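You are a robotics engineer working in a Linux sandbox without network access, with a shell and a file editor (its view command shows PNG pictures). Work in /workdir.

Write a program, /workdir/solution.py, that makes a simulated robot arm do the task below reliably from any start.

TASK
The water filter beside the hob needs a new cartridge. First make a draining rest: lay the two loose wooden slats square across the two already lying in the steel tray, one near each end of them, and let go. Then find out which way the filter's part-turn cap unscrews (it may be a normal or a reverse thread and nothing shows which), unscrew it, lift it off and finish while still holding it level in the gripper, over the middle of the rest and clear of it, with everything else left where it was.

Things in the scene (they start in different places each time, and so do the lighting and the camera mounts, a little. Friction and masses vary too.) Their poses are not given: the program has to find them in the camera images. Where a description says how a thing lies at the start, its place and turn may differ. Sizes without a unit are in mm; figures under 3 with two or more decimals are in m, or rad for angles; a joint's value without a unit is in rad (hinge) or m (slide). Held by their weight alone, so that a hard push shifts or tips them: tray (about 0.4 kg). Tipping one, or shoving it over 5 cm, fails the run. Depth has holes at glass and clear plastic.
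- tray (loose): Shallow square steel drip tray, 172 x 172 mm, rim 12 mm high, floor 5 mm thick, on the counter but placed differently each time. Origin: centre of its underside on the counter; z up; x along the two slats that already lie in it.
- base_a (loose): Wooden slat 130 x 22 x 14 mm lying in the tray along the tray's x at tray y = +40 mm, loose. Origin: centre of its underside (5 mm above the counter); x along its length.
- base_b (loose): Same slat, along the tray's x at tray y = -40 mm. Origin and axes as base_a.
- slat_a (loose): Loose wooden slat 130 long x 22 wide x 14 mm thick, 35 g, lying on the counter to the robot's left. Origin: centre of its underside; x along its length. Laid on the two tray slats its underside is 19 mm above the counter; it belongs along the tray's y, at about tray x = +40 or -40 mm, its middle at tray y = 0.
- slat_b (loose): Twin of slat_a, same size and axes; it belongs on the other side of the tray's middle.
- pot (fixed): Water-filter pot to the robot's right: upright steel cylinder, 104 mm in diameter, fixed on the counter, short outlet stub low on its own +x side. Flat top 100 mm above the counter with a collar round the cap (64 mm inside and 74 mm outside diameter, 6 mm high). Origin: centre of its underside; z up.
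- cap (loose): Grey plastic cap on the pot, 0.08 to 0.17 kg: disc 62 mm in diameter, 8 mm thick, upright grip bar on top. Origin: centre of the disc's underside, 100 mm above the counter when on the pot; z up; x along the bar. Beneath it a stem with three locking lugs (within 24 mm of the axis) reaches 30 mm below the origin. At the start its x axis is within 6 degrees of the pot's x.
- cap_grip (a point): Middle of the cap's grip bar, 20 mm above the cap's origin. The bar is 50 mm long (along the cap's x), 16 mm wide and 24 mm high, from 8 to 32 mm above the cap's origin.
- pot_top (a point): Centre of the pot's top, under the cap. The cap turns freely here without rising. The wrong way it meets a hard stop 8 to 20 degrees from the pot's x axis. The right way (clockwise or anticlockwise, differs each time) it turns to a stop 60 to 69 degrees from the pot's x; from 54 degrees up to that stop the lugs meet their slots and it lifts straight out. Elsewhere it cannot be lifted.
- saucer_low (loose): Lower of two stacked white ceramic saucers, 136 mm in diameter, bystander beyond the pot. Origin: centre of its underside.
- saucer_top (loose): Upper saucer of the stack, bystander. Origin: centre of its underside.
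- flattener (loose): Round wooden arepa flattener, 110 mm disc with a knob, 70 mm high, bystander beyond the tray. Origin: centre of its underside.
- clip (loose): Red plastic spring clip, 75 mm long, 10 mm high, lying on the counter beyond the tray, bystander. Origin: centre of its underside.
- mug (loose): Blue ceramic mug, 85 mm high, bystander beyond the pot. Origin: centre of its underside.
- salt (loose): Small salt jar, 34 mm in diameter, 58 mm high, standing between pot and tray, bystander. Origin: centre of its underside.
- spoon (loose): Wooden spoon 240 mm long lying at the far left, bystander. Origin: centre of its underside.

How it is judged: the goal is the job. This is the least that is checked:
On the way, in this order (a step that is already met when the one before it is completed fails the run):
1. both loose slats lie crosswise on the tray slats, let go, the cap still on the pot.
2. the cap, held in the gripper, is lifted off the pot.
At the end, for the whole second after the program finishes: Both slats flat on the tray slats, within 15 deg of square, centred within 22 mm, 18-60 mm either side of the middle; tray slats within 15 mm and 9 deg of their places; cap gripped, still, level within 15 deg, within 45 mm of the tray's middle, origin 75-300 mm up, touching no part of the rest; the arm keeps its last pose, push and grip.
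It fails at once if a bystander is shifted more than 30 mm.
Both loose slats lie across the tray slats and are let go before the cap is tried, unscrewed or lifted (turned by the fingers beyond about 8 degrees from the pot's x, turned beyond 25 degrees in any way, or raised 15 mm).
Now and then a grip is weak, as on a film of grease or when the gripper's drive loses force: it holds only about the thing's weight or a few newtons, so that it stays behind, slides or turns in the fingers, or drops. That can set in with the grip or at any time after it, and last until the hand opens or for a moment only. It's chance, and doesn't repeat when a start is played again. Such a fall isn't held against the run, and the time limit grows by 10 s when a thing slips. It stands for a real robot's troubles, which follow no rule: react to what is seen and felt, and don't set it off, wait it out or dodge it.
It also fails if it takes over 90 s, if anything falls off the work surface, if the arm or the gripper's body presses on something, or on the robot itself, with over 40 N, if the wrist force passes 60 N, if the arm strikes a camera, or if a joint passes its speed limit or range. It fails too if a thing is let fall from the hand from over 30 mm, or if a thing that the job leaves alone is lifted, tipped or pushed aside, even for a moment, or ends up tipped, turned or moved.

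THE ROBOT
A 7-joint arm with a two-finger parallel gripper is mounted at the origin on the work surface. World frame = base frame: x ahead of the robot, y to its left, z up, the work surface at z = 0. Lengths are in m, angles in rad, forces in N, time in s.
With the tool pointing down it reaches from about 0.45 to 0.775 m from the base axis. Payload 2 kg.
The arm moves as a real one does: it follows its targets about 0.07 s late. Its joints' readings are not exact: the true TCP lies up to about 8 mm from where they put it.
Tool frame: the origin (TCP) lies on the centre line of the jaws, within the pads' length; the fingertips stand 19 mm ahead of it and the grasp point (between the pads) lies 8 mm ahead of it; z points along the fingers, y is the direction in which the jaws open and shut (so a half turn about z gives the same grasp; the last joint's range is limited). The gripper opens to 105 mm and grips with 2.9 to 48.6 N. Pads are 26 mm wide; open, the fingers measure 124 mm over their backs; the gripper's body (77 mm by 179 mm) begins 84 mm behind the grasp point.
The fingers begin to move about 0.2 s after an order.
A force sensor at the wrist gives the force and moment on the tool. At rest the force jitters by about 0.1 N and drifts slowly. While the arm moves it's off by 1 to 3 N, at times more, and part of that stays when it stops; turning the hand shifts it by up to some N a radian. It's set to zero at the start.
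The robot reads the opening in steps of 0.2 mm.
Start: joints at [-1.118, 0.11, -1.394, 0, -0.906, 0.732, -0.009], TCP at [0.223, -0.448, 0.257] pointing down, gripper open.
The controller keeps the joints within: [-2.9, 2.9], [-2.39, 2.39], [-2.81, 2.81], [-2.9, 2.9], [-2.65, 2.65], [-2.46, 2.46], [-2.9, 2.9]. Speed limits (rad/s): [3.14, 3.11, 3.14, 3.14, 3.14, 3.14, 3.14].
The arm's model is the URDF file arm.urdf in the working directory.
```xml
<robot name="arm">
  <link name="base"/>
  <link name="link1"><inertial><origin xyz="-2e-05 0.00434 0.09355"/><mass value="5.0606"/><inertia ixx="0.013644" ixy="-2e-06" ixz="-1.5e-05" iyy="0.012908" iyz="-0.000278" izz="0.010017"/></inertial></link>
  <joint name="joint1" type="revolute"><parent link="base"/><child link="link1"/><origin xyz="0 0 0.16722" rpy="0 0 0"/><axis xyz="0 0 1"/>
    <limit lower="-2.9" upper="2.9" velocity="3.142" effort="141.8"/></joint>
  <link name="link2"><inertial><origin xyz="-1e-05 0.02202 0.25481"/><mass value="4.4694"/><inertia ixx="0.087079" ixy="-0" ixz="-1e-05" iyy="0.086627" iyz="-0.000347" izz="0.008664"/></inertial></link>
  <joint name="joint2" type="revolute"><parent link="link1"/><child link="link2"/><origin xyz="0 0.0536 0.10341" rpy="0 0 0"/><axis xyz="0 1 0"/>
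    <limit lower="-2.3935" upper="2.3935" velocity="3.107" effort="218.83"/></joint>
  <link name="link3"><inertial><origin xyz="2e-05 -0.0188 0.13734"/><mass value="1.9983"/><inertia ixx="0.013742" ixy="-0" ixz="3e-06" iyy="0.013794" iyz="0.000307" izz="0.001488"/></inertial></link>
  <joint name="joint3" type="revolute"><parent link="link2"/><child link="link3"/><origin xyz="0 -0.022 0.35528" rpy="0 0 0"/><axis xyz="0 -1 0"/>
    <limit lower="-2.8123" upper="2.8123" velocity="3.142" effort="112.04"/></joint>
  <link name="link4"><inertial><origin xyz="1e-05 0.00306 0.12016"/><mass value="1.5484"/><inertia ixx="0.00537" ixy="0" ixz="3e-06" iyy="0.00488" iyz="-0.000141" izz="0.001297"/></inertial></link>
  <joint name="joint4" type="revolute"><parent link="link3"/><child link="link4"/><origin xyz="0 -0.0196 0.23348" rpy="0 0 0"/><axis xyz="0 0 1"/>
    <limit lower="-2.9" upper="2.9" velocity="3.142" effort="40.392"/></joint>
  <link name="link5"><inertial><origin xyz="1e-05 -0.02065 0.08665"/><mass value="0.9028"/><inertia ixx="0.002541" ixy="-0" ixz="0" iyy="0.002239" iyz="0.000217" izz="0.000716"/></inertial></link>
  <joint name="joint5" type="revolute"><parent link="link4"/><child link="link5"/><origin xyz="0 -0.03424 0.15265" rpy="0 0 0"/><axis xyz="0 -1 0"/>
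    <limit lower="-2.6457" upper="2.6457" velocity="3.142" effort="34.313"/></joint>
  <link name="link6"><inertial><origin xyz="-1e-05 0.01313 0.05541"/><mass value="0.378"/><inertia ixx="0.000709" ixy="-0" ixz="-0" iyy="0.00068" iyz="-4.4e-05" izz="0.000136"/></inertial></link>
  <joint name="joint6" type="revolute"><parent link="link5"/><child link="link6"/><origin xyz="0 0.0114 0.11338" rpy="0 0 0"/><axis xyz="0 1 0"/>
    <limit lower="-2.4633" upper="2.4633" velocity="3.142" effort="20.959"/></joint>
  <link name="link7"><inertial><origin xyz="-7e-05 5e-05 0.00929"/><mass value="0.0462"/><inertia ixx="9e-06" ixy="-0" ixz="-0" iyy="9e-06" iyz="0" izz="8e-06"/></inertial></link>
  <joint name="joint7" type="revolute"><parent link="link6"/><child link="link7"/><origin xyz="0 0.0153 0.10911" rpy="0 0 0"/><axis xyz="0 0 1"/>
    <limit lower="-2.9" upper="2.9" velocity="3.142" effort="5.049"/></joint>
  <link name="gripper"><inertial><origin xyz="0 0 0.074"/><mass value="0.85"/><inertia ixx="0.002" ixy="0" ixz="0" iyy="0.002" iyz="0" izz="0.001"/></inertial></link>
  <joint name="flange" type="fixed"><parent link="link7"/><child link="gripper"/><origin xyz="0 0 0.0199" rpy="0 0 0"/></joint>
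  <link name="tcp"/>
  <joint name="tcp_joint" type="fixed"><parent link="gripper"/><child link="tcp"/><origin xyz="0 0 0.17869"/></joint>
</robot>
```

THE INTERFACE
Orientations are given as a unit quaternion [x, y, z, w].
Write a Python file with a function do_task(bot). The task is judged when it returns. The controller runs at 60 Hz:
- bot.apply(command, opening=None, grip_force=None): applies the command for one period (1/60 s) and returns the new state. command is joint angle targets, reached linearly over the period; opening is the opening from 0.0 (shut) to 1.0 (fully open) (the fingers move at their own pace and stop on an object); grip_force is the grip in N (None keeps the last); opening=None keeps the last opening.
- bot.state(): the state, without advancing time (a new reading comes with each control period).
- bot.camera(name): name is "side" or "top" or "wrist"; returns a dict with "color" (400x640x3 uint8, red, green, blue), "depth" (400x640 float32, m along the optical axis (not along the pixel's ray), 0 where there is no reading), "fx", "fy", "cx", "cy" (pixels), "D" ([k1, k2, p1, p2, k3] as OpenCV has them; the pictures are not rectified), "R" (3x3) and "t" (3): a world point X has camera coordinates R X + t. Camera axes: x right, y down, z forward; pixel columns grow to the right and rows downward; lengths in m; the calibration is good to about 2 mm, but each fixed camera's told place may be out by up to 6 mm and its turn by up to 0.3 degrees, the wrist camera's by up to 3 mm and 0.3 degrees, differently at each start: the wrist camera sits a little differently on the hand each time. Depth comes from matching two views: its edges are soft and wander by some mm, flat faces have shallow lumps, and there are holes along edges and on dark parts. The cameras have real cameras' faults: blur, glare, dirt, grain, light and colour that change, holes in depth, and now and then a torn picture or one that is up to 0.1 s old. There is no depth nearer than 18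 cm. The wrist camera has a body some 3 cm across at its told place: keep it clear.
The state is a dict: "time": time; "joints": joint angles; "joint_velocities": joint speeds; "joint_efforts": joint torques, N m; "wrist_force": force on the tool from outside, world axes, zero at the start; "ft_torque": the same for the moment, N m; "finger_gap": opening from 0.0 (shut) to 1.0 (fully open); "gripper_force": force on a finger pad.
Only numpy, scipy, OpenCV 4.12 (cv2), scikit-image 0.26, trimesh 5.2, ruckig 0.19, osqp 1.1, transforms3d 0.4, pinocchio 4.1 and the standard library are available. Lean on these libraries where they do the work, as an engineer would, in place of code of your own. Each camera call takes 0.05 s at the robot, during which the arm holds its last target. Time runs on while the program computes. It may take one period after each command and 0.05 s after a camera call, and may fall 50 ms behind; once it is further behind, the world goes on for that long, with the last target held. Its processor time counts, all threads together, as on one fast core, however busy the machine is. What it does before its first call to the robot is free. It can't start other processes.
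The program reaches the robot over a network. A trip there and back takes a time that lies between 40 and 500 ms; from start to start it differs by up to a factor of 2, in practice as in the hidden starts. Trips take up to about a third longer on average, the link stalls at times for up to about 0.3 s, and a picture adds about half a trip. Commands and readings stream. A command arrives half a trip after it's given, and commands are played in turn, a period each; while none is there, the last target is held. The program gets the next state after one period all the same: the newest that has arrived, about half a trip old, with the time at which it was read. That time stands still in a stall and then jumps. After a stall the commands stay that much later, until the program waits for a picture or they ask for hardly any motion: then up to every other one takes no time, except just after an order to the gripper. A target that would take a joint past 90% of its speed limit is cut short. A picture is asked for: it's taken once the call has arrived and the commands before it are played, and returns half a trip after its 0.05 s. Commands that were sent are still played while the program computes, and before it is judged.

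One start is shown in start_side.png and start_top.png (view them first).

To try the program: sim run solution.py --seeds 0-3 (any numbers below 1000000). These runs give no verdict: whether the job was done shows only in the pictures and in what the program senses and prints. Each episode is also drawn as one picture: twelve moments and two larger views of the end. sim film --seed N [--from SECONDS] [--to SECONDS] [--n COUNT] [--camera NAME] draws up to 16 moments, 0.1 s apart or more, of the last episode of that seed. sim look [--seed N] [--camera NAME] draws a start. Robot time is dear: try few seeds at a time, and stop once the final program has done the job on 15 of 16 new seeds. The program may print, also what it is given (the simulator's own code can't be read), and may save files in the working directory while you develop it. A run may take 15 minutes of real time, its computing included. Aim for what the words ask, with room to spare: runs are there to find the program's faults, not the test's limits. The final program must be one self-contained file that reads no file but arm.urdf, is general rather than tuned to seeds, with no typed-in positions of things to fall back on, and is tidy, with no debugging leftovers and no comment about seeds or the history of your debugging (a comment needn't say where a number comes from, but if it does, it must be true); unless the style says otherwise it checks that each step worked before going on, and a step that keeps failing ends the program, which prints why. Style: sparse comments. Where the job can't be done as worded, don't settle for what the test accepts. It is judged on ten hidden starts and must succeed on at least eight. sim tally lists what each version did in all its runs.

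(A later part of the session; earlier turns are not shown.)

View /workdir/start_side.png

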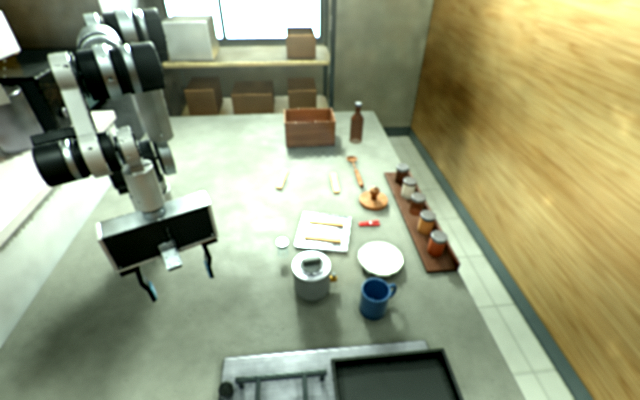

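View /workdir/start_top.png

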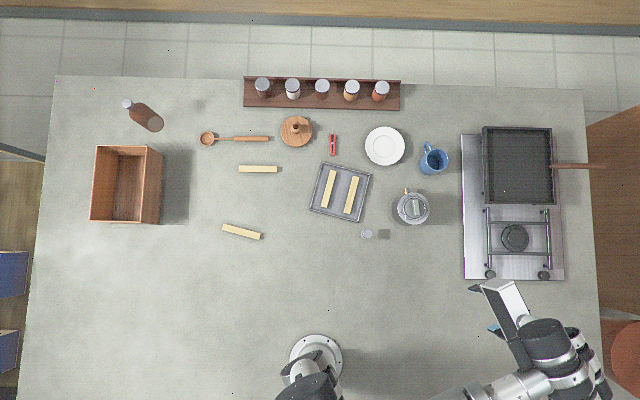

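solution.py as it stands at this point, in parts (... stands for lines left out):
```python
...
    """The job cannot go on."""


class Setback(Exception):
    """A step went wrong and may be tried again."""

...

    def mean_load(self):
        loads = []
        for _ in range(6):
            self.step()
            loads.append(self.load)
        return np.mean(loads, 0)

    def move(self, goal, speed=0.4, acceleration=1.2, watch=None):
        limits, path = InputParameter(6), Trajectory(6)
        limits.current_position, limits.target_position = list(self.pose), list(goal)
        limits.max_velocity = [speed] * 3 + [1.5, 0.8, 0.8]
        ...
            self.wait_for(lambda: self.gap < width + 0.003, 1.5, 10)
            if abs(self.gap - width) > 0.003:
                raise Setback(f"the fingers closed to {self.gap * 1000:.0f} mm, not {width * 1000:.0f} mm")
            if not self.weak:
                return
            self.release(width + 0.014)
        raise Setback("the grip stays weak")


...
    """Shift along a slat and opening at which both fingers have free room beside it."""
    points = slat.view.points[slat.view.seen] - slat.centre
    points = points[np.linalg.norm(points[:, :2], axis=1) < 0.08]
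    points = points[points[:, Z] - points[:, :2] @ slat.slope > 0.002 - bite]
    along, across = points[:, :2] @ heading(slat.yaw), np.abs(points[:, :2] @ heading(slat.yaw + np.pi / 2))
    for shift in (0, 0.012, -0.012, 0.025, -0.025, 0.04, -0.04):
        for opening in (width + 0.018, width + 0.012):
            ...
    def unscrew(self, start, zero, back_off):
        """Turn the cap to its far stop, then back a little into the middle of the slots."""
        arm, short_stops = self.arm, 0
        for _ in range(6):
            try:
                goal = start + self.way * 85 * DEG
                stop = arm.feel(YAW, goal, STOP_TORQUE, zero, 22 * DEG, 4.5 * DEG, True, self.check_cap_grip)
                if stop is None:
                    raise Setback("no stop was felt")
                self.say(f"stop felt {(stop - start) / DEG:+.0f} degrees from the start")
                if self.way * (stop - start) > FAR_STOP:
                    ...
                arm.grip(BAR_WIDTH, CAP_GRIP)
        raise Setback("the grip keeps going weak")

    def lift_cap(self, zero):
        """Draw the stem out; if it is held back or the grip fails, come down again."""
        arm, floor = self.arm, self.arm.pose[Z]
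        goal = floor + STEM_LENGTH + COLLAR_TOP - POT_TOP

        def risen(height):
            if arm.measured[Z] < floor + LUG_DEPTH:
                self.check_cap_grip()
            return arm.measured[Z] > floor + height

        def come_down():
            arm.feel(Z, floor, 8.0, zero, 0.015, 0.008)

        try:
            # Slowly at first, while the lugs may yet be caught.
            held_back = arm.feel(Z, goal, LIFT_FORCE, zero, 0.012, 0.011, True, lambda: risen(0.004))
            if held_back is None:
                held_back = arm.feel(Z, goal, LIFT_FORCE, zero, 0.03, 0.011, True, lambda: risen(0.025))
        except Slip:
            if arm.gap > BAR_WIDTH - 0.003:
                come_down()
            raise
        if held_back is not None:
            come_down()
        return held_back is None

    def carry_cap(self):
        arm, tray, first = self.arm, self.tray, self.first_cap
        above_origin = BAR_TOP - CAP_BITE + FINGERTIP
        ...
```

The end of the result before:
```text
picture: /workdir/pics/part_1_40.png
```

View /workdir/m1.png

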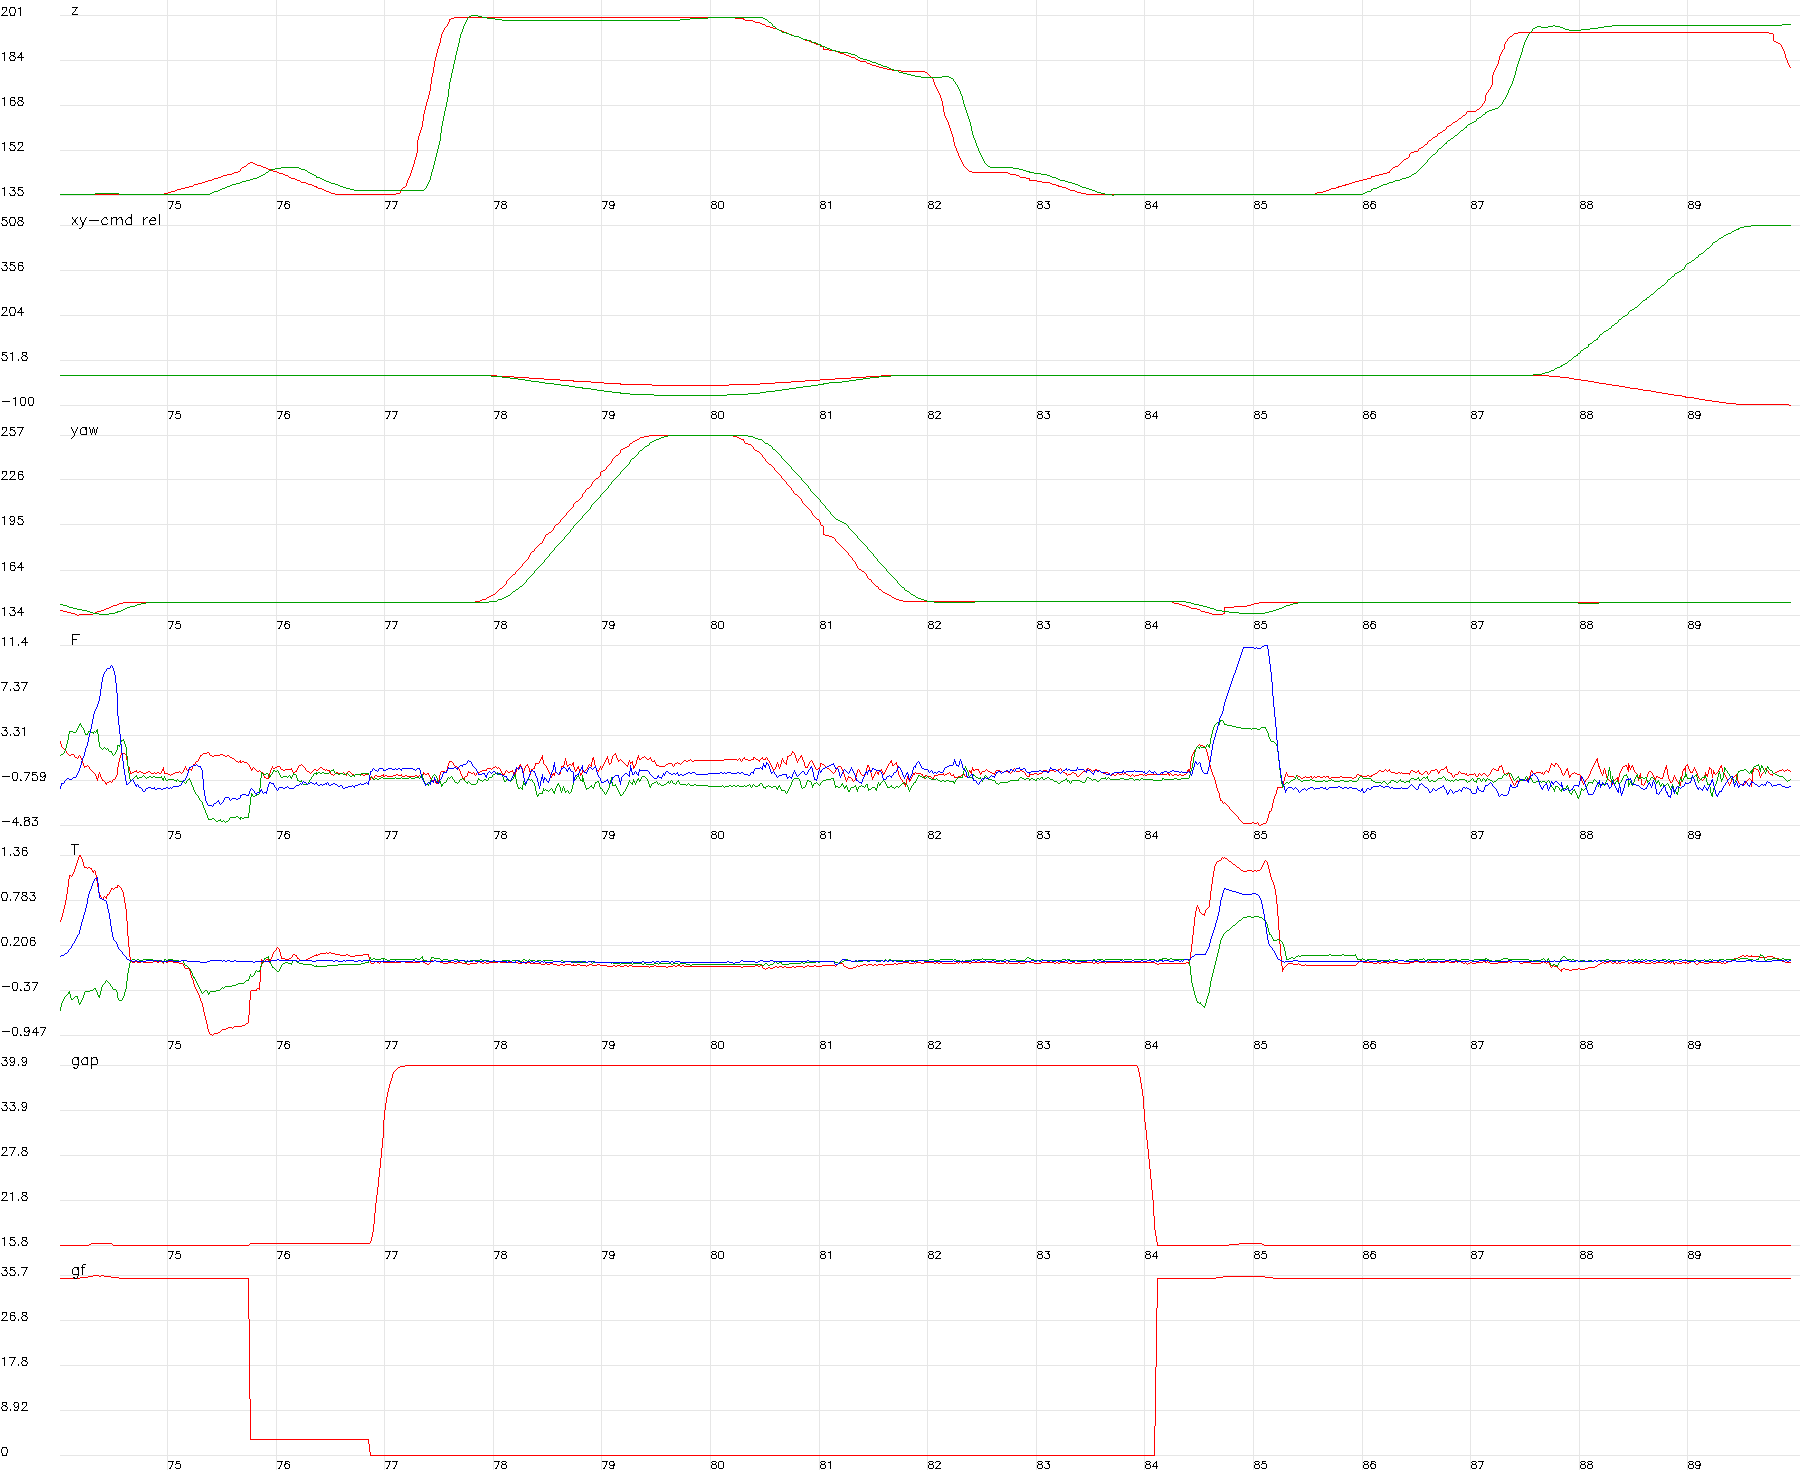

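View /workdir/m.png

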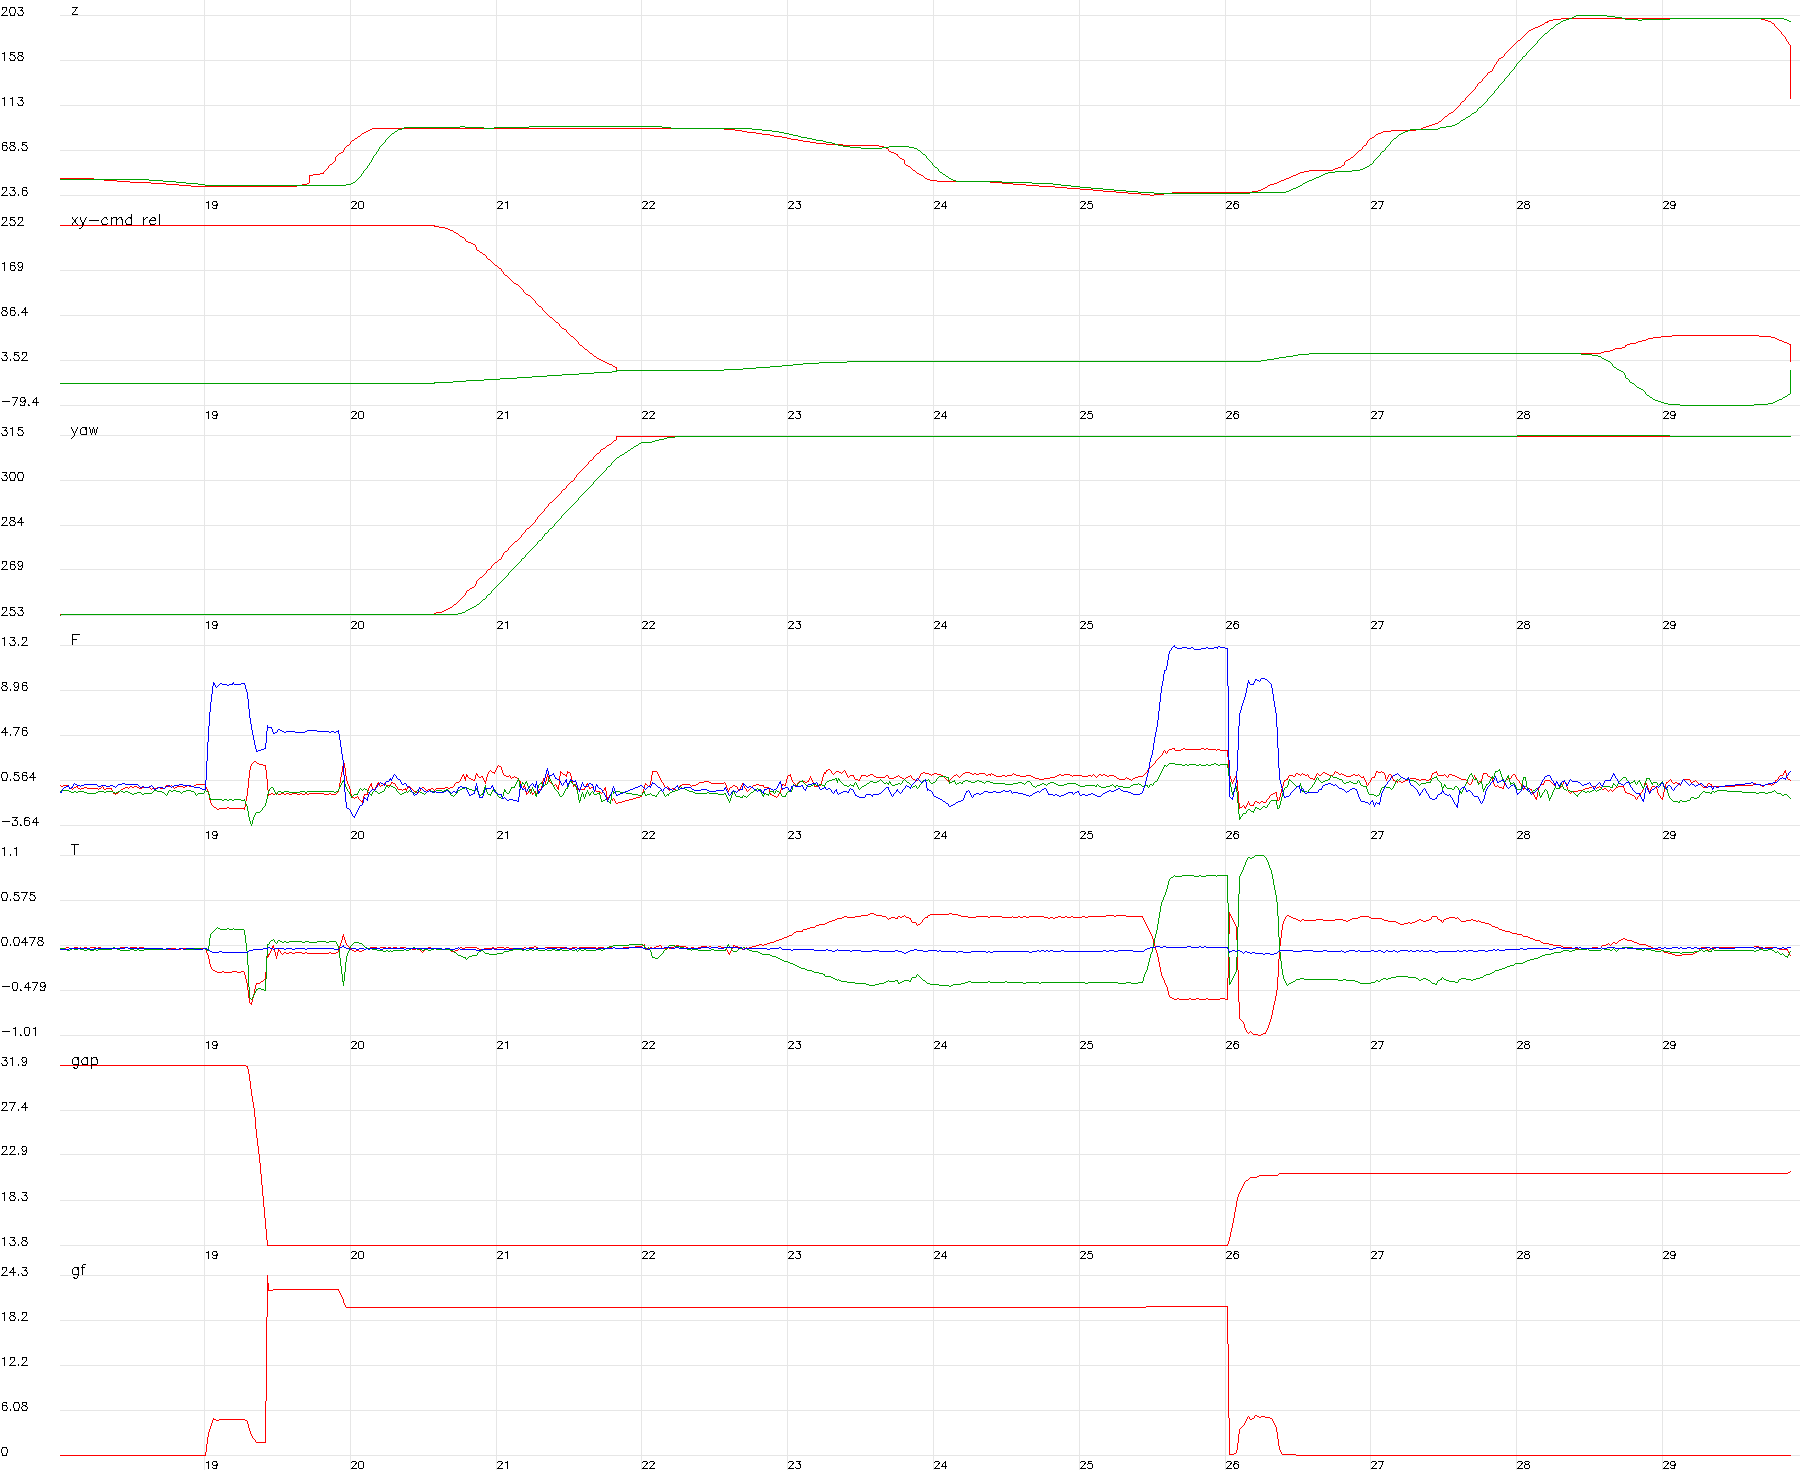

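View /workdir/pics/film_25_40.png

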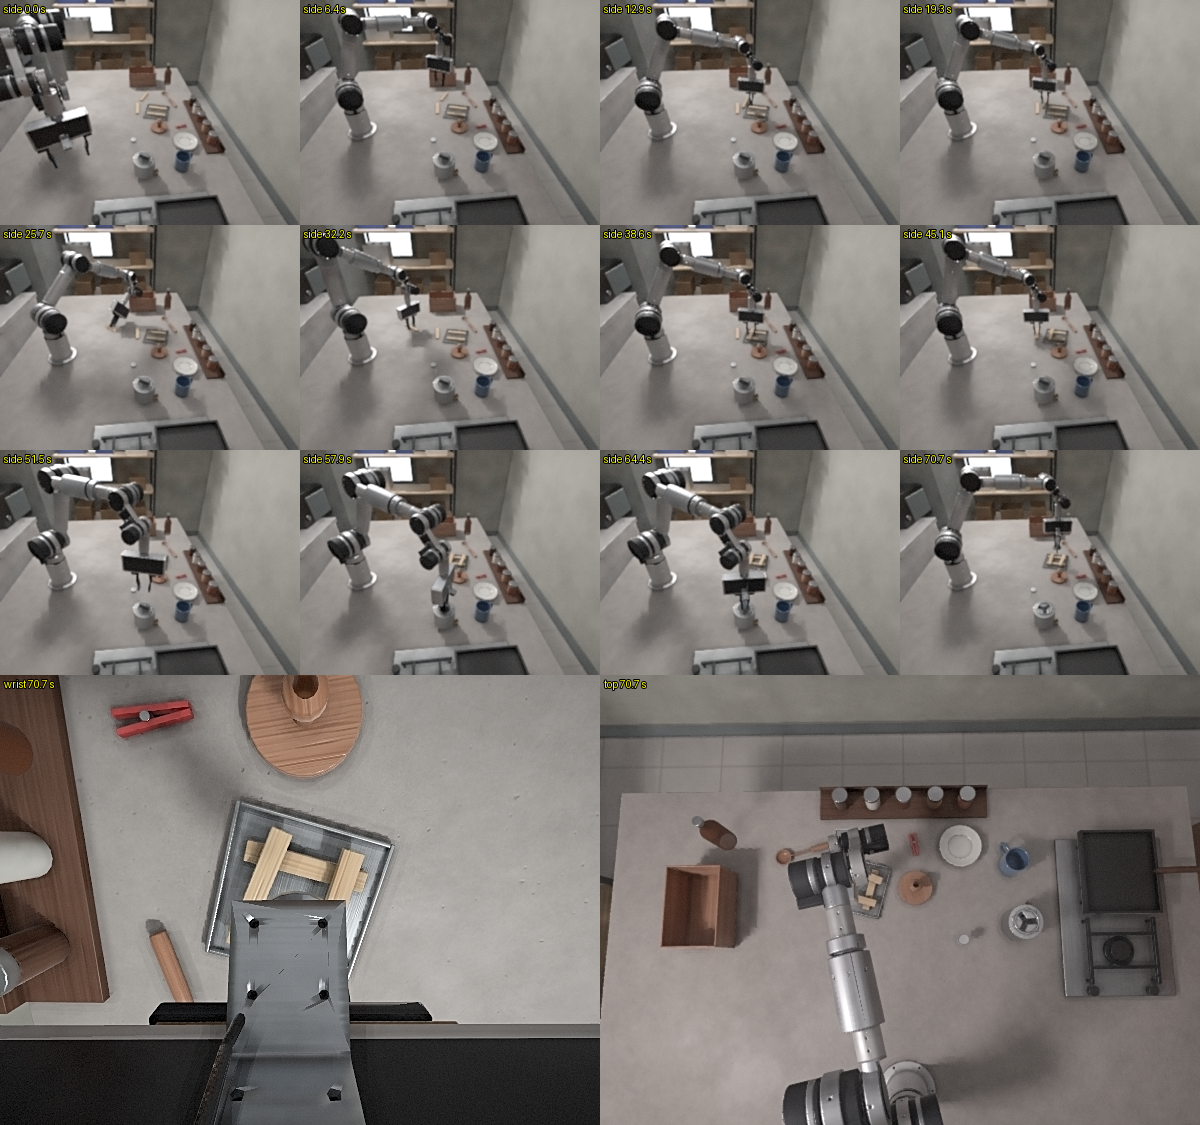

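```bash
cd /workdir; python - <<'E'
s=open('solution.py').read()
def rep(a,b):
    global s
    assert s.count(a)==1,(s.count(a),a)
    s=s.replace(a,b)
rep("class Setback(Exception)","class Setback(Failure)")
rep('''    points = points[points[:, Z] - points[:, :2] @ slat.slope > 0.002 - bite]
''','''    depth = bite + 0.003 if on_edge(slat) else SLAT_THICKNESS - 0.006
    points = points[points[:, Z] - points[:, :2] @ slat.slope > -depth]
''')
rep('''        for _ in range(6):
            try:
                goal = start + self.way * 85 * DEG
                stop = arm.feel(YAW, goal, STOP_TORQUE, zero, 22 * DEG, 4.5 * DEG, True, self.check_cap_grip)
''','''        for _ in range(6):
            try:
                goal = start + self.way * 85 * DEG
                stop = arm.feel(
                    YAW, goal, STOP_TORQUE, zero, speed=22 * DEG, lead=4.5 * DEG, yielding=True, watch=self.check_cap_grip
                )
''')
a=s.index("    def lift_cap("); b=s.index("    def carry_cap")
s=s[:a]+'''    def lift_cap(self, zero):
        """Draw the stem out; if it is held back or the grip fails, come down again."""
        arm, seat = self.arm, self.arm.pose[Z]

        def lift(height, speed):
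            def risen():
                if arm.measured[Z] < seat + LUG_DEPTH:
                    self.check_cap_grip()
                return arm.measured[Z] > seat + height

            goal = seat + STEM_LENGTH + COLLAR_TOP - POT_TOP
            return arm.feel(Z, goal, LIFT_FORCE, zero, speed, lead=0.011, yielding=True, watch=risen) is None

        free = False
        try:
            # Slowly at first, while the lugs may yet be caught.
            free = lift(0.004, speed=0.012) and lift(0.025, speed=0.03)
        finally:
            if not free and arm.gap > BAR_WIDTH - 0.003:
                arm.feel(Z, seat, 8.0, zero, speed=0.015, lead=0.008)
        return free

'''+s[b:]
rep('''            if not self.weak:
                return
            self.release''','''            if not self.weak:
                return
            print("the grip is weak; gripping again")
            self.release''')
open('solution.py','w').write(s)
E
cat solution.py; awk 'length>120' solution.py
```

```text
"""Lay two slats across the tray, then unscrew the filter cap and hold it over them."""

from dataclasses import dataclass

import cv2
import numpy as np
import pinocchio as pin
from ruckig import InputParameter, Ruckig, Synchronization, Trajectory
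from scipy.spatial.transform import Rotation

cv2.setNumThreads(1)

DT = 1 / 60
DEG = np.pi / 180
Z, YAW = 2, 3
FULL_OPENING, OPENING = 0.105, 0.040
FINGERTIP = 0.019
PAD_WIDTH, FINGER_THICKNESS = 0.026, 0.010
TRAVEL_HEIGHT = 0.2
NEAR_REACH, FAR_REACH = 0.36, 0.72
PICTURE_AGE = 0.1

SLAT_LENGTH, SLAT_WIDTH, SLAT_THICKNESS = 0.130, 0.022, 0.014
TRAY_SIZE, SLAT_OFFSET = 0.172, 0.040
BASE_TOP = 0.019
REST_TOP = BASE_TOP + SLAT_THICKNESS
POT_RADIUS, POT_TOP, COLLAR_TOP = 0.052, 0.100, 0.106
BAR_LENGTH, BAR_WIDTH, BAR_HEIGHT, BAR_TOP = 0.050, 0.016, 0.024, 0.032
STEM_LENGTH, LUG_DEPTH = 0.030, 0.018

SLAT_GRIP, CAP_GRIP = 20.0, 35.0
SLAT_BITE, EDGE_BITE, CAP_BITE = 0.010, 0.009, 0.020
TIPPING_ROLL = 44 * DEG
STOP_TORQUE, LIFT_FORCE = 0.3, 12.0
FAR_STOP = 42 * DEG  # the wrong way stops within 26 degrees of the start, the right way after 54
HOLD_HEIGHT = 0.125


class Failure(Exception):
    """The job cannot go on."""


class Setback(Failure):
    """A step went wrong and may be tried again."""


class Slip(Setback):
    """The grip has gone weak."""


def wrap(angle, period=2 * np.pi):
    return (angle + period / 2) % period - period / 2


def heading(yaw):
    return np.array([np.cos(yaw), np.sin(yaw)])


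def distance(a, b):
    return np.linalg.norm(a[:2] - b[:2])


def pose(xy, z, yaw, tilt=(0.0, 0.0)):
    """Hand pose: TCP position, heading of the tool's x axis, tilt about world x and y."""
    return np.array([xy[0], xy[1], z, yaw, tilt[0], tilt[1]])


def raised(p, dz):
    return p + [0, 0, dz, 0, 0, 0]


def turned(p, yaw):
    return pose(p, p[Z], yaw, p[4:])


def facing_base(xy):
    """The hand heading at which the last joint is in the middle of its range."""
    return np.arctan2(xy[1], xy[0]) + np.pi


def hand_yaw(xy, yaw, near=None):
    """Of the two hand headings along a line, one that keeps the last joint well in range."""
    middle = facing_base(xy)
    if near is not None and abs(near + wrap(yaw - near, np.pi) - middle) < 2.2:
        middle = near
    return middle + wrap(yaw - middle, np.pi)


# ---------------------------------------------------------------- motion


class Arm:
    def __init__(self, bot):
        self.model = pin.buildModelFromUrdf("arm.urdf")
        self.data = self.model.createData()
        self.tcp = self.model.getFrameId("tcp")
        self.bot = bot
        self.state = bot.state()
        self.silent = 0
        self.grip_force = 0.0
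        self.q = np.array(self.state["joints"])
        # The spare joint is used up by keeping the wrist's two bends in their starting ratio.
        self.posture = np.array([0, 0, 0, 0, self.q[5], -self.q[4], 0])
        at = self.forward(self.q).translation
        self.pose = pose(at, at[Z], self.q[0] + np.pi - self.q[6])
        self.home = self.pose.copy()

    def forward(self, q):
        pin.framesForwardKinematics(self.model, self.data, q)
        return self.data.oMf[self.tcp].copy()

    def inverse(self, p):
        turn = Rotation.from_rotvec([p[4], p[5], 0]) * Rotation.from_rotvec([0, 0, p[YAW]])
        R, q = turn.as_matrix() @ np.diag([1.0, -1.0, -1.0]), self.q.copy()
        for _ in range(12):
            at = self.forward(q)
            error = np.r_[p[:3] - at.translation, pin.log3(R @ at.rotation.T), -self.posture @ q]
            if np.abs(error).max() < 1e-5 and np.all(np.abs(q) < self.model.upperPositionLimit - 0.03):
                return q
            J = pin.computeFrameJacobian(self.model, self.data, q, self.tcp, pin.LOCAL_WORLD_ALIGNED)
            J = np.vstack([J, self.posture])
            q += np.linalg.solve(J.T @ J + 1e-6 * np.eye(7), J.T @ error)
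        raise Failure(f"the hand cannot reach {p.round(3)}")

    @property
    def measured(self):
        at = self.forward(np.array(self.state["joints"]))
        yaw = np.arctan2(at.rotation[1, 0], at.rotation[0, 0])
        return np.r_[at.translation, self.pose[YAW] + wrap(yaw - self.pose[YAW])]

    @property
    def load(self):
        return np.r_[self.state["wrist_force"], self.state["ft_torque"][Z]]

    @property
    def gap(self):
        return self.state["finger_gap"] * FULL_OPENING

    @property
    def weak(self):
        return self.state["gripper_force"] < 0.75 * self.grip_force

    def step(self, p=None, **hand):
        if p is not None:
            self.q, self.pose = self.inverse(p), np.array(p)
        before = self.state["time"]
        self.state = self.bot.apply(self.q, **hand)
        self.silent = 0 if self.state["time"] > before else self.silent + 1

    def wait_for(self, condition, timeout, readings=1):
        """Hold still until the condition is met by several new readings in a row."""
        count = 0
        for _ in range(round(timeout / DT)):
            self.step()
            if not self.silent:
                count = count + 1 if condition() else 0
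            if count >= readings:
                return True
        return False

    def pause(self, seconds):
        for _ in range(round(seconds / DT)):
            self.step()

    def settle(self):
        def still():
            there = np.abs(self.state["joints"] - self.q).max() < 0.01
            return there and np.abs(self.state["joint_velocities"]).max() < 0.02

        self.wait_for(still, 1.0, 3)

    def mean_load(self):
        loads = []
        for _ in range(6):
            self.step()
            loads.append(self.load)
        return np.mean(loads, 0)

    def move(self, goal, speed=0.4, acceleration=1.2, watch=None):
        limits, path = InputParameter(6), Trajectory(6)
        limits.current_position, limits.target_position = list(self.pose), list(goal)
        limits.max_velocity = [speed] * 3 + [1.5, 0.8, 0.8]
        limits.max_acceleration = [acceleration] * 3 + [4, 2, 2]
        limits.max_jerk = [8] * 3 + [30, 15, 15]
        limits.synchronization = Synchronization.Phase
        Ruckig(6).calculate(limits, path)
        for t in np.arange(DT, path.duration + DT, DT):
            self.step(np.array(path.at_time(min(t, path.duration))[0]))
            if watch:
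                watch()

    def rise(self):
        if self.pose[Z] < TRAVEL_HEIGHT - 0.005:
            self.move(pose(self.pose, TRAVEL_HEIGHT, self.pose[YAW]))

    def travel(self, goal):
        """Go up, then over everything to a pose, keeping away from the base."""
        self.rise()
        middle = (self.pose + goal) / 2
        radius = np.linalg.norm(middle[:2])
        if radius < NEAR_REACH and distance(self.pose, goal) > 0.3:
            middle[:2] *= (NEAR_REACH + 0.08) / radius
            self.move(middle)
        self.move(goal)
        self.settle()

    def give_way(self, p, zero):
        """Shift a pose a little with the sideways force on the hand."""
        force = (self.load - zero)[:2]
        size = np.linalg.norm(force)
        if not self.silent and size > 5:
            p[:2] += force / size * min(size - 5, 10) * 0.0004 * DT

    def feel(self, axis, goal, limit, zero, speed, lead, yielding=False, watch=None):
        """Go along one axis until the load against it passes the limit; return where, or None.

        The target never leads the reading by more than `lead`, which bounds the load when the
        link is slow. `watch` may end the motion early by returning True.
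        """
        p = self.pose.copy()
        way = np.sign(goal - p[axis])
        for _ in range(round((abs(goal - p[axis]) / min(speed, lead) + 2) / DT)):
            at = self.measured[axis]
            if -way * (self.load - zero)[axis] > limit:
                return at
            if (watch and watch()) or (p[axis] == goal and way * (goal - at) < lead / 2):
                return None
            advance = np.clip(lead - way * (p[axis] - at), 0, speed * DT) * (self.silent < 4)
            p[axis] = goal if advance >= abs(goal - p[axis]) else p[axis] + way * advance
            if yielding:
                self.give_way(p, zero)
            self.step(p)
        return None if p[axis] == goal else self.measured[axis]

    def lower(self, goal, approach, limit=6.0):
        """Come down on a pose, by feel for the last stretch; return how far short it stopped."""
        self.move(raised(goal, approach), speed=0.2, acceleration=0.8)
        self.settle()
        touch = self.feel(Z, goal[Z], limit, self.mean_load(), speed=0.012, lead=0.003)
        if touch is None:
            return 0.0
        self.move(raised(goal, touch - goal[Z] + 0.0005))
        return touch - goal[Z]

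    def set_opening(self, width):
        self.step(opening=width / FULL_OPENING)

    def release(self, width):
        self.set_opening(width)
        if not self.wait_for(lambda: self.gap > width - 0.003, 2.0, 2):
            raise Failure("the fingers do not open")

    def grip(self, width, force):
        self.grip_force = force
        for _ in range(3):
            self.step(opening=0.0, grip_force=force)
            self.wait_for(lambda: self.gap < width + 0.003, 1.5, 10)
            if abs(self.gap - width) > 0.003:
                raise Setback(f"the fingers closed to {self.gap * 1000:.0f} mm, not {width * 1000:.0f} mm")
            if not self.weak:
                return
            print("the grip is weak; gripping again")
            self.release(width + 0.014)
        raise Setback("the grip stays weak")


# ---------------------------------------------------------------- vision


@dataclass
class Face:
    """An oblong upward face, and the arm's error as seen in the same picture."""

    centre: np.ndarray
    yaw: float
    length: float
    width: float
    slope: np.ndarray
    view: "View"

    @property
    def steepness(self):
        return np.linalg.norm(self.slope)

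    @property
    def normal(self):
        return np.r_[-self.slope, 1] / np.hypot(self.steepness, 1)

    def grasp(self, bite, yaw):
        """Hand pose with the fingertips `bite` below this face."""
        normal = self.normal if self.steepness > 0.08 else np.array([0, 0, 1])
        at = self.centre + (FINGERTIP - bite) * normal
        return pose(at, at[Z] + self.view.floor, yaw, [-normal[1], normal[0]] - self.view.sag)


class View:
    """A picture, with the camera's pose corrected so that the counter is level at z = 0.

    For the wrist camera the correction is the arm's own error: `floor` is the height at which
    the joint readings put the counter, and `sag` is the tilt of the hand that they do not show.
    """

    rays = {}

    def __init__(self, shot, pivot=None):
        self.shot = shot
        self.seen = shot["depth"] > 0
        local = self.pixel_rays() * shot["depth"][..., None]
        eye = -shot["R"].T @ shot["t"]
        pivot = eye if pivot is None else pivot
        sample = local[::5, ::5][self.seen[::5, ::5]] @ shot["R"] + eye
        terms = np.c_[sample[:, :2] - pivot[:2], np.ones(len(sample))]
        counts, edges = np.histogram(sample[:, Z], 20, (-0.025, 0.025))
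        if counts.sum() < 300:
            raise Setback("the picture shows too little of the counter")
        plane = np.array([0, 0, edges[counts.argmax() :][:2].mean()])
        for band in np.array([0.02, 0.012, 0.008, 0.006, 0.006]) * eye[Z]:
            near = np.abs(sample[:, Z] - terms @ plane) < band
            plane = np.linalg.lstsq(terms[near], sample[near, Z], rcond=None)[0]
        self.floor, self.sag = plane[2], np.array([-plane[1], plane[0]])
        level = Rotation.from_rotvec([*self.sag, 0]).as_matrix()
        self.R = shot["R"] @ level.T
        self.eye = level @ (eye - pivot) + pivot - [0, 0, self.floor]
        self.points = local @ self.R.astype(np.float32) + self.eye.astype(np.float32)
        self.height = np.where(self.seen, self.points[..., Z], np.float32("nan"))

    def pixel_rays(self):
        s = self.shot
        key = (s["fx"], s["fy"], s["cx"], s["cy"])
        if key not in View.rays:
            rows, columns = s["depth"].shape
            K = np.array([[s["fx"], 0, s["cx"]], [0, s["fy"], s["cy"]], [0, 0, 1]])
            pixels = np.dstack(np.meshgrid(np.arange(columns), np.arange(rows))).astype(np.float32)
            flat = cv2.undistortPoints(pixels.reshape(-1, 1, 2), K, np.array(s["D"], float))
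            View.rays[key] = np.dstack([flat.reshape(rows, columns, 2), np.ones((rows, columns), np.float32)])
        return View.rays[key]

    def sample(self, image, grid, z):
        """Values of an image at a level grid of places at height z."""
        s = self.shot
        X = (np.dstack([grid, np.full(grid.shape[:2], z)]) - self.eye) @ self.R.T
        x, y = X[..., 0] / X[..., 2], X[..., 1] / X[..., 2]
        r = x * x + y * y
        k1, k2, p1, p2, k3 = s["D"]
        gain = 1 + r * (k1 + r * (k2 + r * k3))
        u = s["fx"] * (x * gain + 2 * p1 * x * y + p2 * (r + 2 * x * x)) + s["cx"]
        v = s["fy"] * (y * gain + 2 * p2 * x * y + p1 * (r + 2 * y * y)) + s["cy"]
        return cv2.remap(image, u.astype(np.float32), v.astype(np.float32), cv2.INTER_LINEAR, borderValue=np.nan)

    def smooth_height(self, sigma):
        weight = cv2.GaussianBlur(self.seen.astype(np.float32), (0, 0), sigma)
        total = cv2.GaussianBlur(np.nan_to_num(self.height), (0, 0), sigma)
        return np.where(weight > 0.3, total / np.maximum(weight, 0.3), np.float32("nan"))

    def faces(self):
        """The raised, roughly level faces in a close view."""
        height = self.smooth_height(1.2)
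        rise = np.hypot(*np.gradient(height)) * self.shot["fx"] / (self.eye[Z] - height)
        mask = cv2.morphologyEx(((rise < 0.6) & (height > 0.009)).astype(np.uint8), cv2.MORPH_OPEN, np.ones((3, 3)))
        count, labels, stats, _ = cv2.connectedComponentsWithStats(mask, connectivity=4)
        faces = []
        for label in range(1, count):
            left, top, width, rows, area = stats[label]
            if not 150 < area < 5000:
                continue
            crop = np.s_[max(top - 6, 0) : top + rows + 6, max(left - 6, 0) : left + width + 6]
            points, seen, core = self.points[crop], self.seen[crop], labels[crop] == label
            terms = np.dstack([points[..., :2], np.ones(core.shape)])
            plane = np.linalg.lstsq(terms[core & seen], points[core & seen, Z], rcond=None)[0]
            near = cv2.dilate(core.astype(np.uint8), np.ones((7, 7))) > 0
            on_face = near & seen & (np.abs(points[..., Z] - terms @ plane) < 0.004)
            if on_face.sum() < area / 2:
                continue
            m = cv2.moments(cv2.convexHull(points[on_face][:, :2] * 1000))
            spread, axes = np.linalg.eigh(np.array([[m["mu20"], m["mu11"]], [m["mu11"], m["mu02"]]]) / m["m00"])
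            xy = np.array([m["m10"], m["m01"]]) / m["m00"] / 1000
            short, long = np.sqrt(12 * spread) / 1000
            yaw = np.arctan2(axes[1, 1], axes[0, 1])
< truncated lines 379-601 >
...take_cap, "taking the cap", 4)
        self.say("the cap is held over the rest")

    def say(self, text):
        print(f"{self.arm.state['time']:5.1f} s  {text}")

    def retry(self, step, what, tries):
        for _ in range(tries):
            try:
                return step()
            except Setback as setback:
                self.say(f"{what}: {setback}")
                self.arm.release(OPENING)
        raise Failure(f"{what} failed {tries} times")

    def watch_for_loss(self, width):
        def watch():
            if self.lost_at is None and self.arm.gap < width - 0.004:
                self.lost_at = self.arm.measured

        self.lost_at = None
        return watch

    # Looking

    def survey(self):
        self.arm.travel(self.arm.home)
        self.overview = Overview(self.bot.camera("top"))
        self.hints = list(self.overview.bars)

    def look(self, xy, yaw, z=0.0, height=TRAVEL_HEIGHT):
        """A wrist view with a place in the part of the picture that the hand does not hide."""
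        stand = xy[:2] + (0.064 + 0.13 * (height - z)) * heading(yaw)
        stand *= np.clip(np.linalg.norm(stand), NEAR_REACH, FAR_REACH) / np.linalg.norm(stand)
        self.arm.travel(pose(stand, height, yaw))
        self.arm.pause(PICTURE_AGE)
        return View(self.bot.camera("wrist"), self.arm.pose[:3])

    def views_of(self, xy, yaw, z=0.0):
        """Views of a place from a few standpoints, so that glare or a depth hole moves off it."""
        inward, aside = np.sign(facing_base(xy) - yaw), heading(yaw + np.pi / 2)
        yield self.look(xy, yaw, z)
        yield self.look(xy + 0.04 * aside, yaw + 0.3 * inward, z, TRAVEL_HEIGHT + 0.02)
        yield self.look(xy - 0.04 * aside, yaw + 0.1 * inward, z, TRAVEL_HEIGHT + 0.02)

    def find_pot_and_tray(self):
        self.survey()
        self.cap_place = self.overview.pot()
        self.arm.set_opening(OPENING)
        self.first_cap = self.find_cap(-70 * DEG)
        if self.first_cap is None:
            raise Setback("the cap was not seen on the pot")
        for xy, yaw in slat_pairs(self.hints, 0.025):
            if self.find_tray(xy, yaw):
                return
        for xy, yaw in sweep(-20 * DEG, 30 * DEG):
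            for place in self.tray_slats(self.look(xy, hand_yaw(xy, yaw, self.arm.pose[YAW]))):
                if self.find_tray(*place):
                    return
        raise Setback("the tray's two slats were not seen")

    def tray_slats(self, view):
        slats = [f for f in view.faces() if is_slat(f) and abs(f.centre[Z] - BASE_TOP) < 0.0025]
        return slat_pairs([(f.centre, f.yaw) for f in slats], 0.012)

    def find_tray(self, xy, yaw):
        for view in self.views_of(xy, hand_yaw(xy, yaw + np.pi / 2, facing_base(xy) + np.pi / 2)):
            for place in self.tray_slats(view):
                self.tray = Tray(*place, view)
                return True
        return False

    def find_slat(self):
        slat = self.follow_hints()
        if slat is None:
            self.survey()
            self.hints = [hint for hint in self.hints if not self.tray.covers(hint[0])]
            self.hints += sweep(np.arctan2(*self.tray.centre[::-1]), 60 * DEG)
            slat = self.follow_hints()
        if slat is None:
            raise Failure("no loose slat can be found")
        return slat

    def follow_hints(self):
        while self.hints:
            xy, yaw = self.hints.pop(0)
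            for _ in range(3):
                view = self.look(xy, hand_yaw(xy, yaw, self.arm.pose[YAW]))
                slats = [f for f in view.faces() if is_slat(f, whole=False) and self.tray.is_loose(f)]
                slats = [f for f in slats if np.linalg.norm(f.centre[:2]) < 0.78 and distance(f.centre, xy) < 0.2]
                if not slats:
                    break
                slat = min(slats, key=lambda f: distance(f.centre, xy))
                if is_slat(slat) and distance(slat.centre, xy) < 0.05:
                    for other in slats:
                        if other is not slat and all(distance(other.centre, h[0]) > 0.04 for h in self.hints):
                            self.hints.insert(0, (other.centre[:2], other.yaw))
                    return slat
                xy, yaw = slat.centre[:2] + 0.015 * heading(slat.yaw + np.pi / 2), slat.yaw
        return None

    def find_cap(self, turn):
        xy = self.cap_place
        for view in self.views_of(xy, facing_base(xy) + turn, POT_TOP):
            bars = [f for f in view.faces() if is_cap_bar(f)]
            if bars:
                return min(bars, key=lambda f: distance(f.centre, xy))
        return None

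    # The rest

    def build_rest(self):
        self.hints = [hint for hint in self.hints if not self.tray.covers(hint[0])]
        for _ in range(8):
            try:
                slat = self.find_slat()
                others = [hint for hint in self.hints if distance(hint[0], slat.centre) > 0.03]
                self.hints = [(slat.centre[:2], slat.yaw)] + others
                if on_edge(slat):
                    self.tip_flat(slat)
                else:
                    self.lay_slat(slat)
            except Setback as setback:
                self.say(f"laying a slat: {setback}")
                self.arm.release(OPENING)
                if self.hints and self.tray.covers(self.hints[0][0], 0.03):
                    self.inspect_rest()
            if not self.empty_sides:
                return
        raise Failure("the slats still do not lie across the tray after 8 tries")

    def lay_slat(self, slat):
        arm, tray = self.arm, self.tray
        side = max(self.empty_sides, key=lambda side: side * tray.local(slat.centre)[0])
        shift, short = self.pick_slat(slat, SLAT_WIDTH, SLAT_BITE)
        xy = tray.centre + side * SLAT_OFFSET * heading(tray.yaw)
        yaw = hand_yaw(xy, tray.yaw + np.pi / 2, arm.pose[YAW])
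        z = tray.view.floor + REST_TOP + FINGERTIP - SLAT_BITE + short
        place = pose(xy + shift * heading(yaw), z, yaw, -tray.view.sag)
        self.carry_slat(slat, SLAT_WIDTH, place, BASE_TOP)
        arm.lower(place, 0.012, limit=4.0)
        arm.release(OPENING)
        self.hints.pop(0)
        self.inspect_rest()
        if side in self.empty_sides:
            self.say("the slat does not lie where it was put")

    def tip_flat(self, slat):
        """Stand a slat that fell on edge on its corner, leaning past its balance, and let it go."""
        arm = self.arm
        self.say("a slat lies on edge; tipping it flat")
        xy, azimuth = self.overview.free_spot(slat.centre)
        self.pick_slat(slat, SLAT_THICKNESS, EDGE_BITE)
        yaw = hand_yaw(xy, azimuth + np.pi / 2, arm.pose[YAW])
        reach = SLAT_WIDTH - EDGE_BITE + FINGERTIP
        self.carry_slat(slat, SLAT_THICKNESS, pose(xy, slat.view.floor + reach, yaw), 0.0)
        self.hints[0] = (xy, yaw)
        back = np.r_[np.sin(TIPPING_ROLL) * heading(azimuth), np.cos(TIPPING_ROLL), 0, 0, 0]
        corner = slat.view.floor + SLAT_THICKNESS / 2 * np.sin(TIPPING_ROLL)
        leaning = pose(xy, corner, yaw, TIPPING_ROLL * heading(azimuth + np.pi / 2)) + reach * back
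        arm.move(raised(leaning, 0.045))
        arm.lower(raised(leaning, -0.008), 0.017, limit=3.0)
        arm.release(SLAT_THICKNESS + 0.007)
        arm.move(arm.pose + 0.03 * back, speed=0.06)
        arm.move(raised(arm.pose, 0.04))

    def pick_slat(self, slat, width, bite):
        """Grip a slat; return how far along the hand and how much higher than planned it is held."""
        arm = self.arm
        shift, opening = finger_room(slat, width, bite)
        grasp = slat.grasp(bite, hand_yaw(slat.centre, slat.yaw, arm.pose[YAW]))
        grasp[:3] += shift * np.r_[heading(slat.yaw), slat.slope @ heading(slat.yaw)]
        arm.set_opening(opening)
        arm.move(raised(grasp, 0.085))
        short = arm.lower(grasp, bite - 0.001)
        if short > 0.004:
            raise Setback("the fingers met something on the way down")
        arm.grip(width, SLAT_GRIP)
        return shift * np.cos(slat.yaw - grasp[YAW]), short

    def carry_slat(self, slat, width, place, support):
        """Bring the held slat over a pose at which it would rest on a support of the given height."""
        arm = self.arm
        tallest = self.overview.tallest_between(arm.pose, place, 0.09)
        underside = max(tallest + 0.04 if tallest > REST_TOP else 0, slat.centre[Z] + 0.02, REST_TOP + 0.025)
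        above = raised(place, underside - support)
        watch = self.watch_for_loss(width)
        for goal in (raised(arm.pose, above[Z] - arm.pose[Z]), above):
            arm.move(goal, speed=0.25, acceleration=0.7, watch=watch)
            arm.settle()
            watch()
            if self.lost_at is not None:
                self.hints[0] = (self.lost_at[:2], self.lost_at[YAW])
                raise Setback("the slat slipped out of the fingers")

    def inspect_rest(self):
        """See which ends of the tray lack a slat, and note any slat lying astray on it."""
        tray = self.tray
        for view in self.views_of(tray.centre, hand_yaw(tray.centre, tray.yaw + np.pi / 2, self.arm.pose[YAW])):
            slats = [f for f in view.faces() if is_slat(f) and tray.covers(f.centre, 0.03)]
            astray = sorted(filter(tray.is_loose, slats), key=lambda f: -f.centre[Z])
            empty = {1, -1} - tray.filled_sides(view, slats)
            bare = {s for s in empty if tray.share_at(view, (s * SLAT_OFFSET, 0), (0.002, 0.02), REST_TOP) == 0}
            if astray or empty == bare:
                break
        self.empty_sides = empty
        self.hints = [(f.centre[:2], f.yaw) for f in astray] + self.hints
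        if not empty and tray.base_moved(view):
            raise Failure("one of the tray's slats has been pushed out of place")

    # The cap

    def take_cap(self):
        arm, first = self.arm, self.first_cap
        cap = self.find_cap(110 * DEG)
        if cap is None:
            raise Failure("the cap is not to be seen upright, so its bar cannot be gripped")
        start = hand_yaw(first.centre, first.yaw)
        grasp = cap.grasp(CAP_BITE, start + wrap(cap.yaw - start, np.pi))
        seated = distance(cap.centre, first.centre) < 0.02 and abs(cap.centre[Z] - first.centre[Z]) < 0.004
        if seated:
            # Seen from two opposite hand headings, the error in the camera's mounting cancels.
            grasp[:2] = (cap.centre[:2] + first.centre[:2]) / 2
            grasp[Z] = cap.centre[Z] + cap.view.floor + FINGERTIP - CAP_BITE
            grasp[4:] = -(cap.view.sag + first.view.sag) / 2
        else:
            grasp[YAW] = hand_yaw(cap.centre, cap.yaw)
        arm.move(pose(grasp, max(grasp[Z] + 0.045, TRAVEL_HEIGHT - 0.02), grasp[YAW], grasp[4:]))
        if arm.lower(grasp, 0.008) > 0.006:
            raise Setback("the fingers met something on the way down")
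        zero = arm.mean_load()
        arm.grip(BAR_WIDTH, CAP_GRIP)
        for back_off in np.array([4.5, 1.5, 7.0]) * DEG:
            if seated:
                self.unscrew(start, zero, back_off)
            if self.lift_cap(zero):
                return self.carry_cap()
            self.say("the cap does not lift")
        raise Setback("the cap stays locked")

    def check_cap_grip(self):
        if self.arm.weak or abs(self.arm.gap - BAR_WIDTH) > 0.0015:
            raise Slip("the grip on the cap has gone weak")

    def unscrew(self, start, zero, back_off):
        """Turn the cap to its far stop, then back a little into the middle of the slots."""
        arm, short_stops = self.arm, 0
        for _ in range(6):
            try:
                goal = start + self.way * 85 * DEG
                stop = arm.feel(
                    YAW, goal, STOP_TORQUE, zero, speed=22 * DEG, lead=4.5 * DEG, yielding=True, watch=self.check_cap_grip
                )
                if stop is None:
                    raise Setback("no stop was felt")
                self.say(f"stop felt {(stop - start) / DEG:+.0f} degrees from the start")
                if self.way * (stop - start) > FAR_STOP:
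                    arm.move(turned(arm.pose, stop - self.way * back_off))
                    arm.settle()
                    return self.check_cap_grip()
                self.way, short_stops = -self.way, short_stops + 1
                if short_stops == 2:
                    raise Setback("the cap stops short both ways")
            except Slip as slip:
                self.say(f"{slip}; gripping again")
                arm.move(turned(arm.pose, arm.measured[YAW] - self.way * 2 * DEG))
                arm.release(BAR_WIDTH + 0.014)
                arm.grip(BAR_WIDTH, CAP_GRIP)
        raise Setback("the grip keeps going weak")

    def lift_cap(self, zero):
        """Draw the stem out; if it is held back or the grip fails, come down again."""
        arm, seat = self.arm, self.arm.pose[Z]

        def lift(height, speed):
            def risen():
                if arm.measured[Z] < seat + LUG_DEPTH:
                    self.check_cap_grip()
                return arm.measured[Z] > seat + height

            goal = seat + STEM_LENGTH + COLLAR_TOP - POT_TOP
            return arm.feel(Z, goal, LIFT_FORCE, zero, speed, lead=0.011, yielding=True, watch=risen) is None

        free = False
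        try:
            # Slowly at first, while the lugs may yet be caught.
            free = lift(0.004, speed=0.012) and lift(0.025, speed=0.03)
        finally:
            if not free and arm.gap > BAR_WIDTH - 0.003:
                arm.feel(Z, seat, 8.0, zero, speed=0.015, lead=0.008)
        return free

    def carry_cap(self):
        arm, tray, first = self.arm, self.tray, self.first_cap
        above_origin = BAR_TOP - CAP_BITE + FINGERTIP
        # High enough to clear the collar even if the cap slides to the fingertips.
        clear = first.view.floor + COLLAR_TOP + STEM_LENGTH + CAP_BITE + above_origin + 0.003
        yaw = arm.pose[YAW]
        goals = [
            raised(arm.pose, max(clear - arm.pose[Z], 0.02)),
            pose(tray.centre, clear, yaw, -tray.view.sag),
            pose(tray.centre, tray.view.floor + HOLD_HEIGHT + above_origin, yaw, -tray.view.sag),
        ]
        watch = self.watch_for_loss(BAR_WIDTH)
        for goal in goals:
            if self.lost_at is None:
                arm.move(goal, speed=0.3, acceleration=0.7, watch=watch)
        arm.settle()
        watch()
        if self.lost_at is not None:
            self.cap_place = self.lost_at[:2]
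            raise Setback("the cap slipped out of the fingers")
        if arm.weak:
            self.say("the grip on the cap is weak, but it holds")


def do_task(bot):
    try:
        Job(bot).run()
    except Failure as failure:
        print(f"Stopped: {failure}")
                    YAW, goal, STOP_TORQUE, zero, speed=22 * DEG, lead=4.5 * DEG, yielding=True, watch=self.check_cap_grip
```

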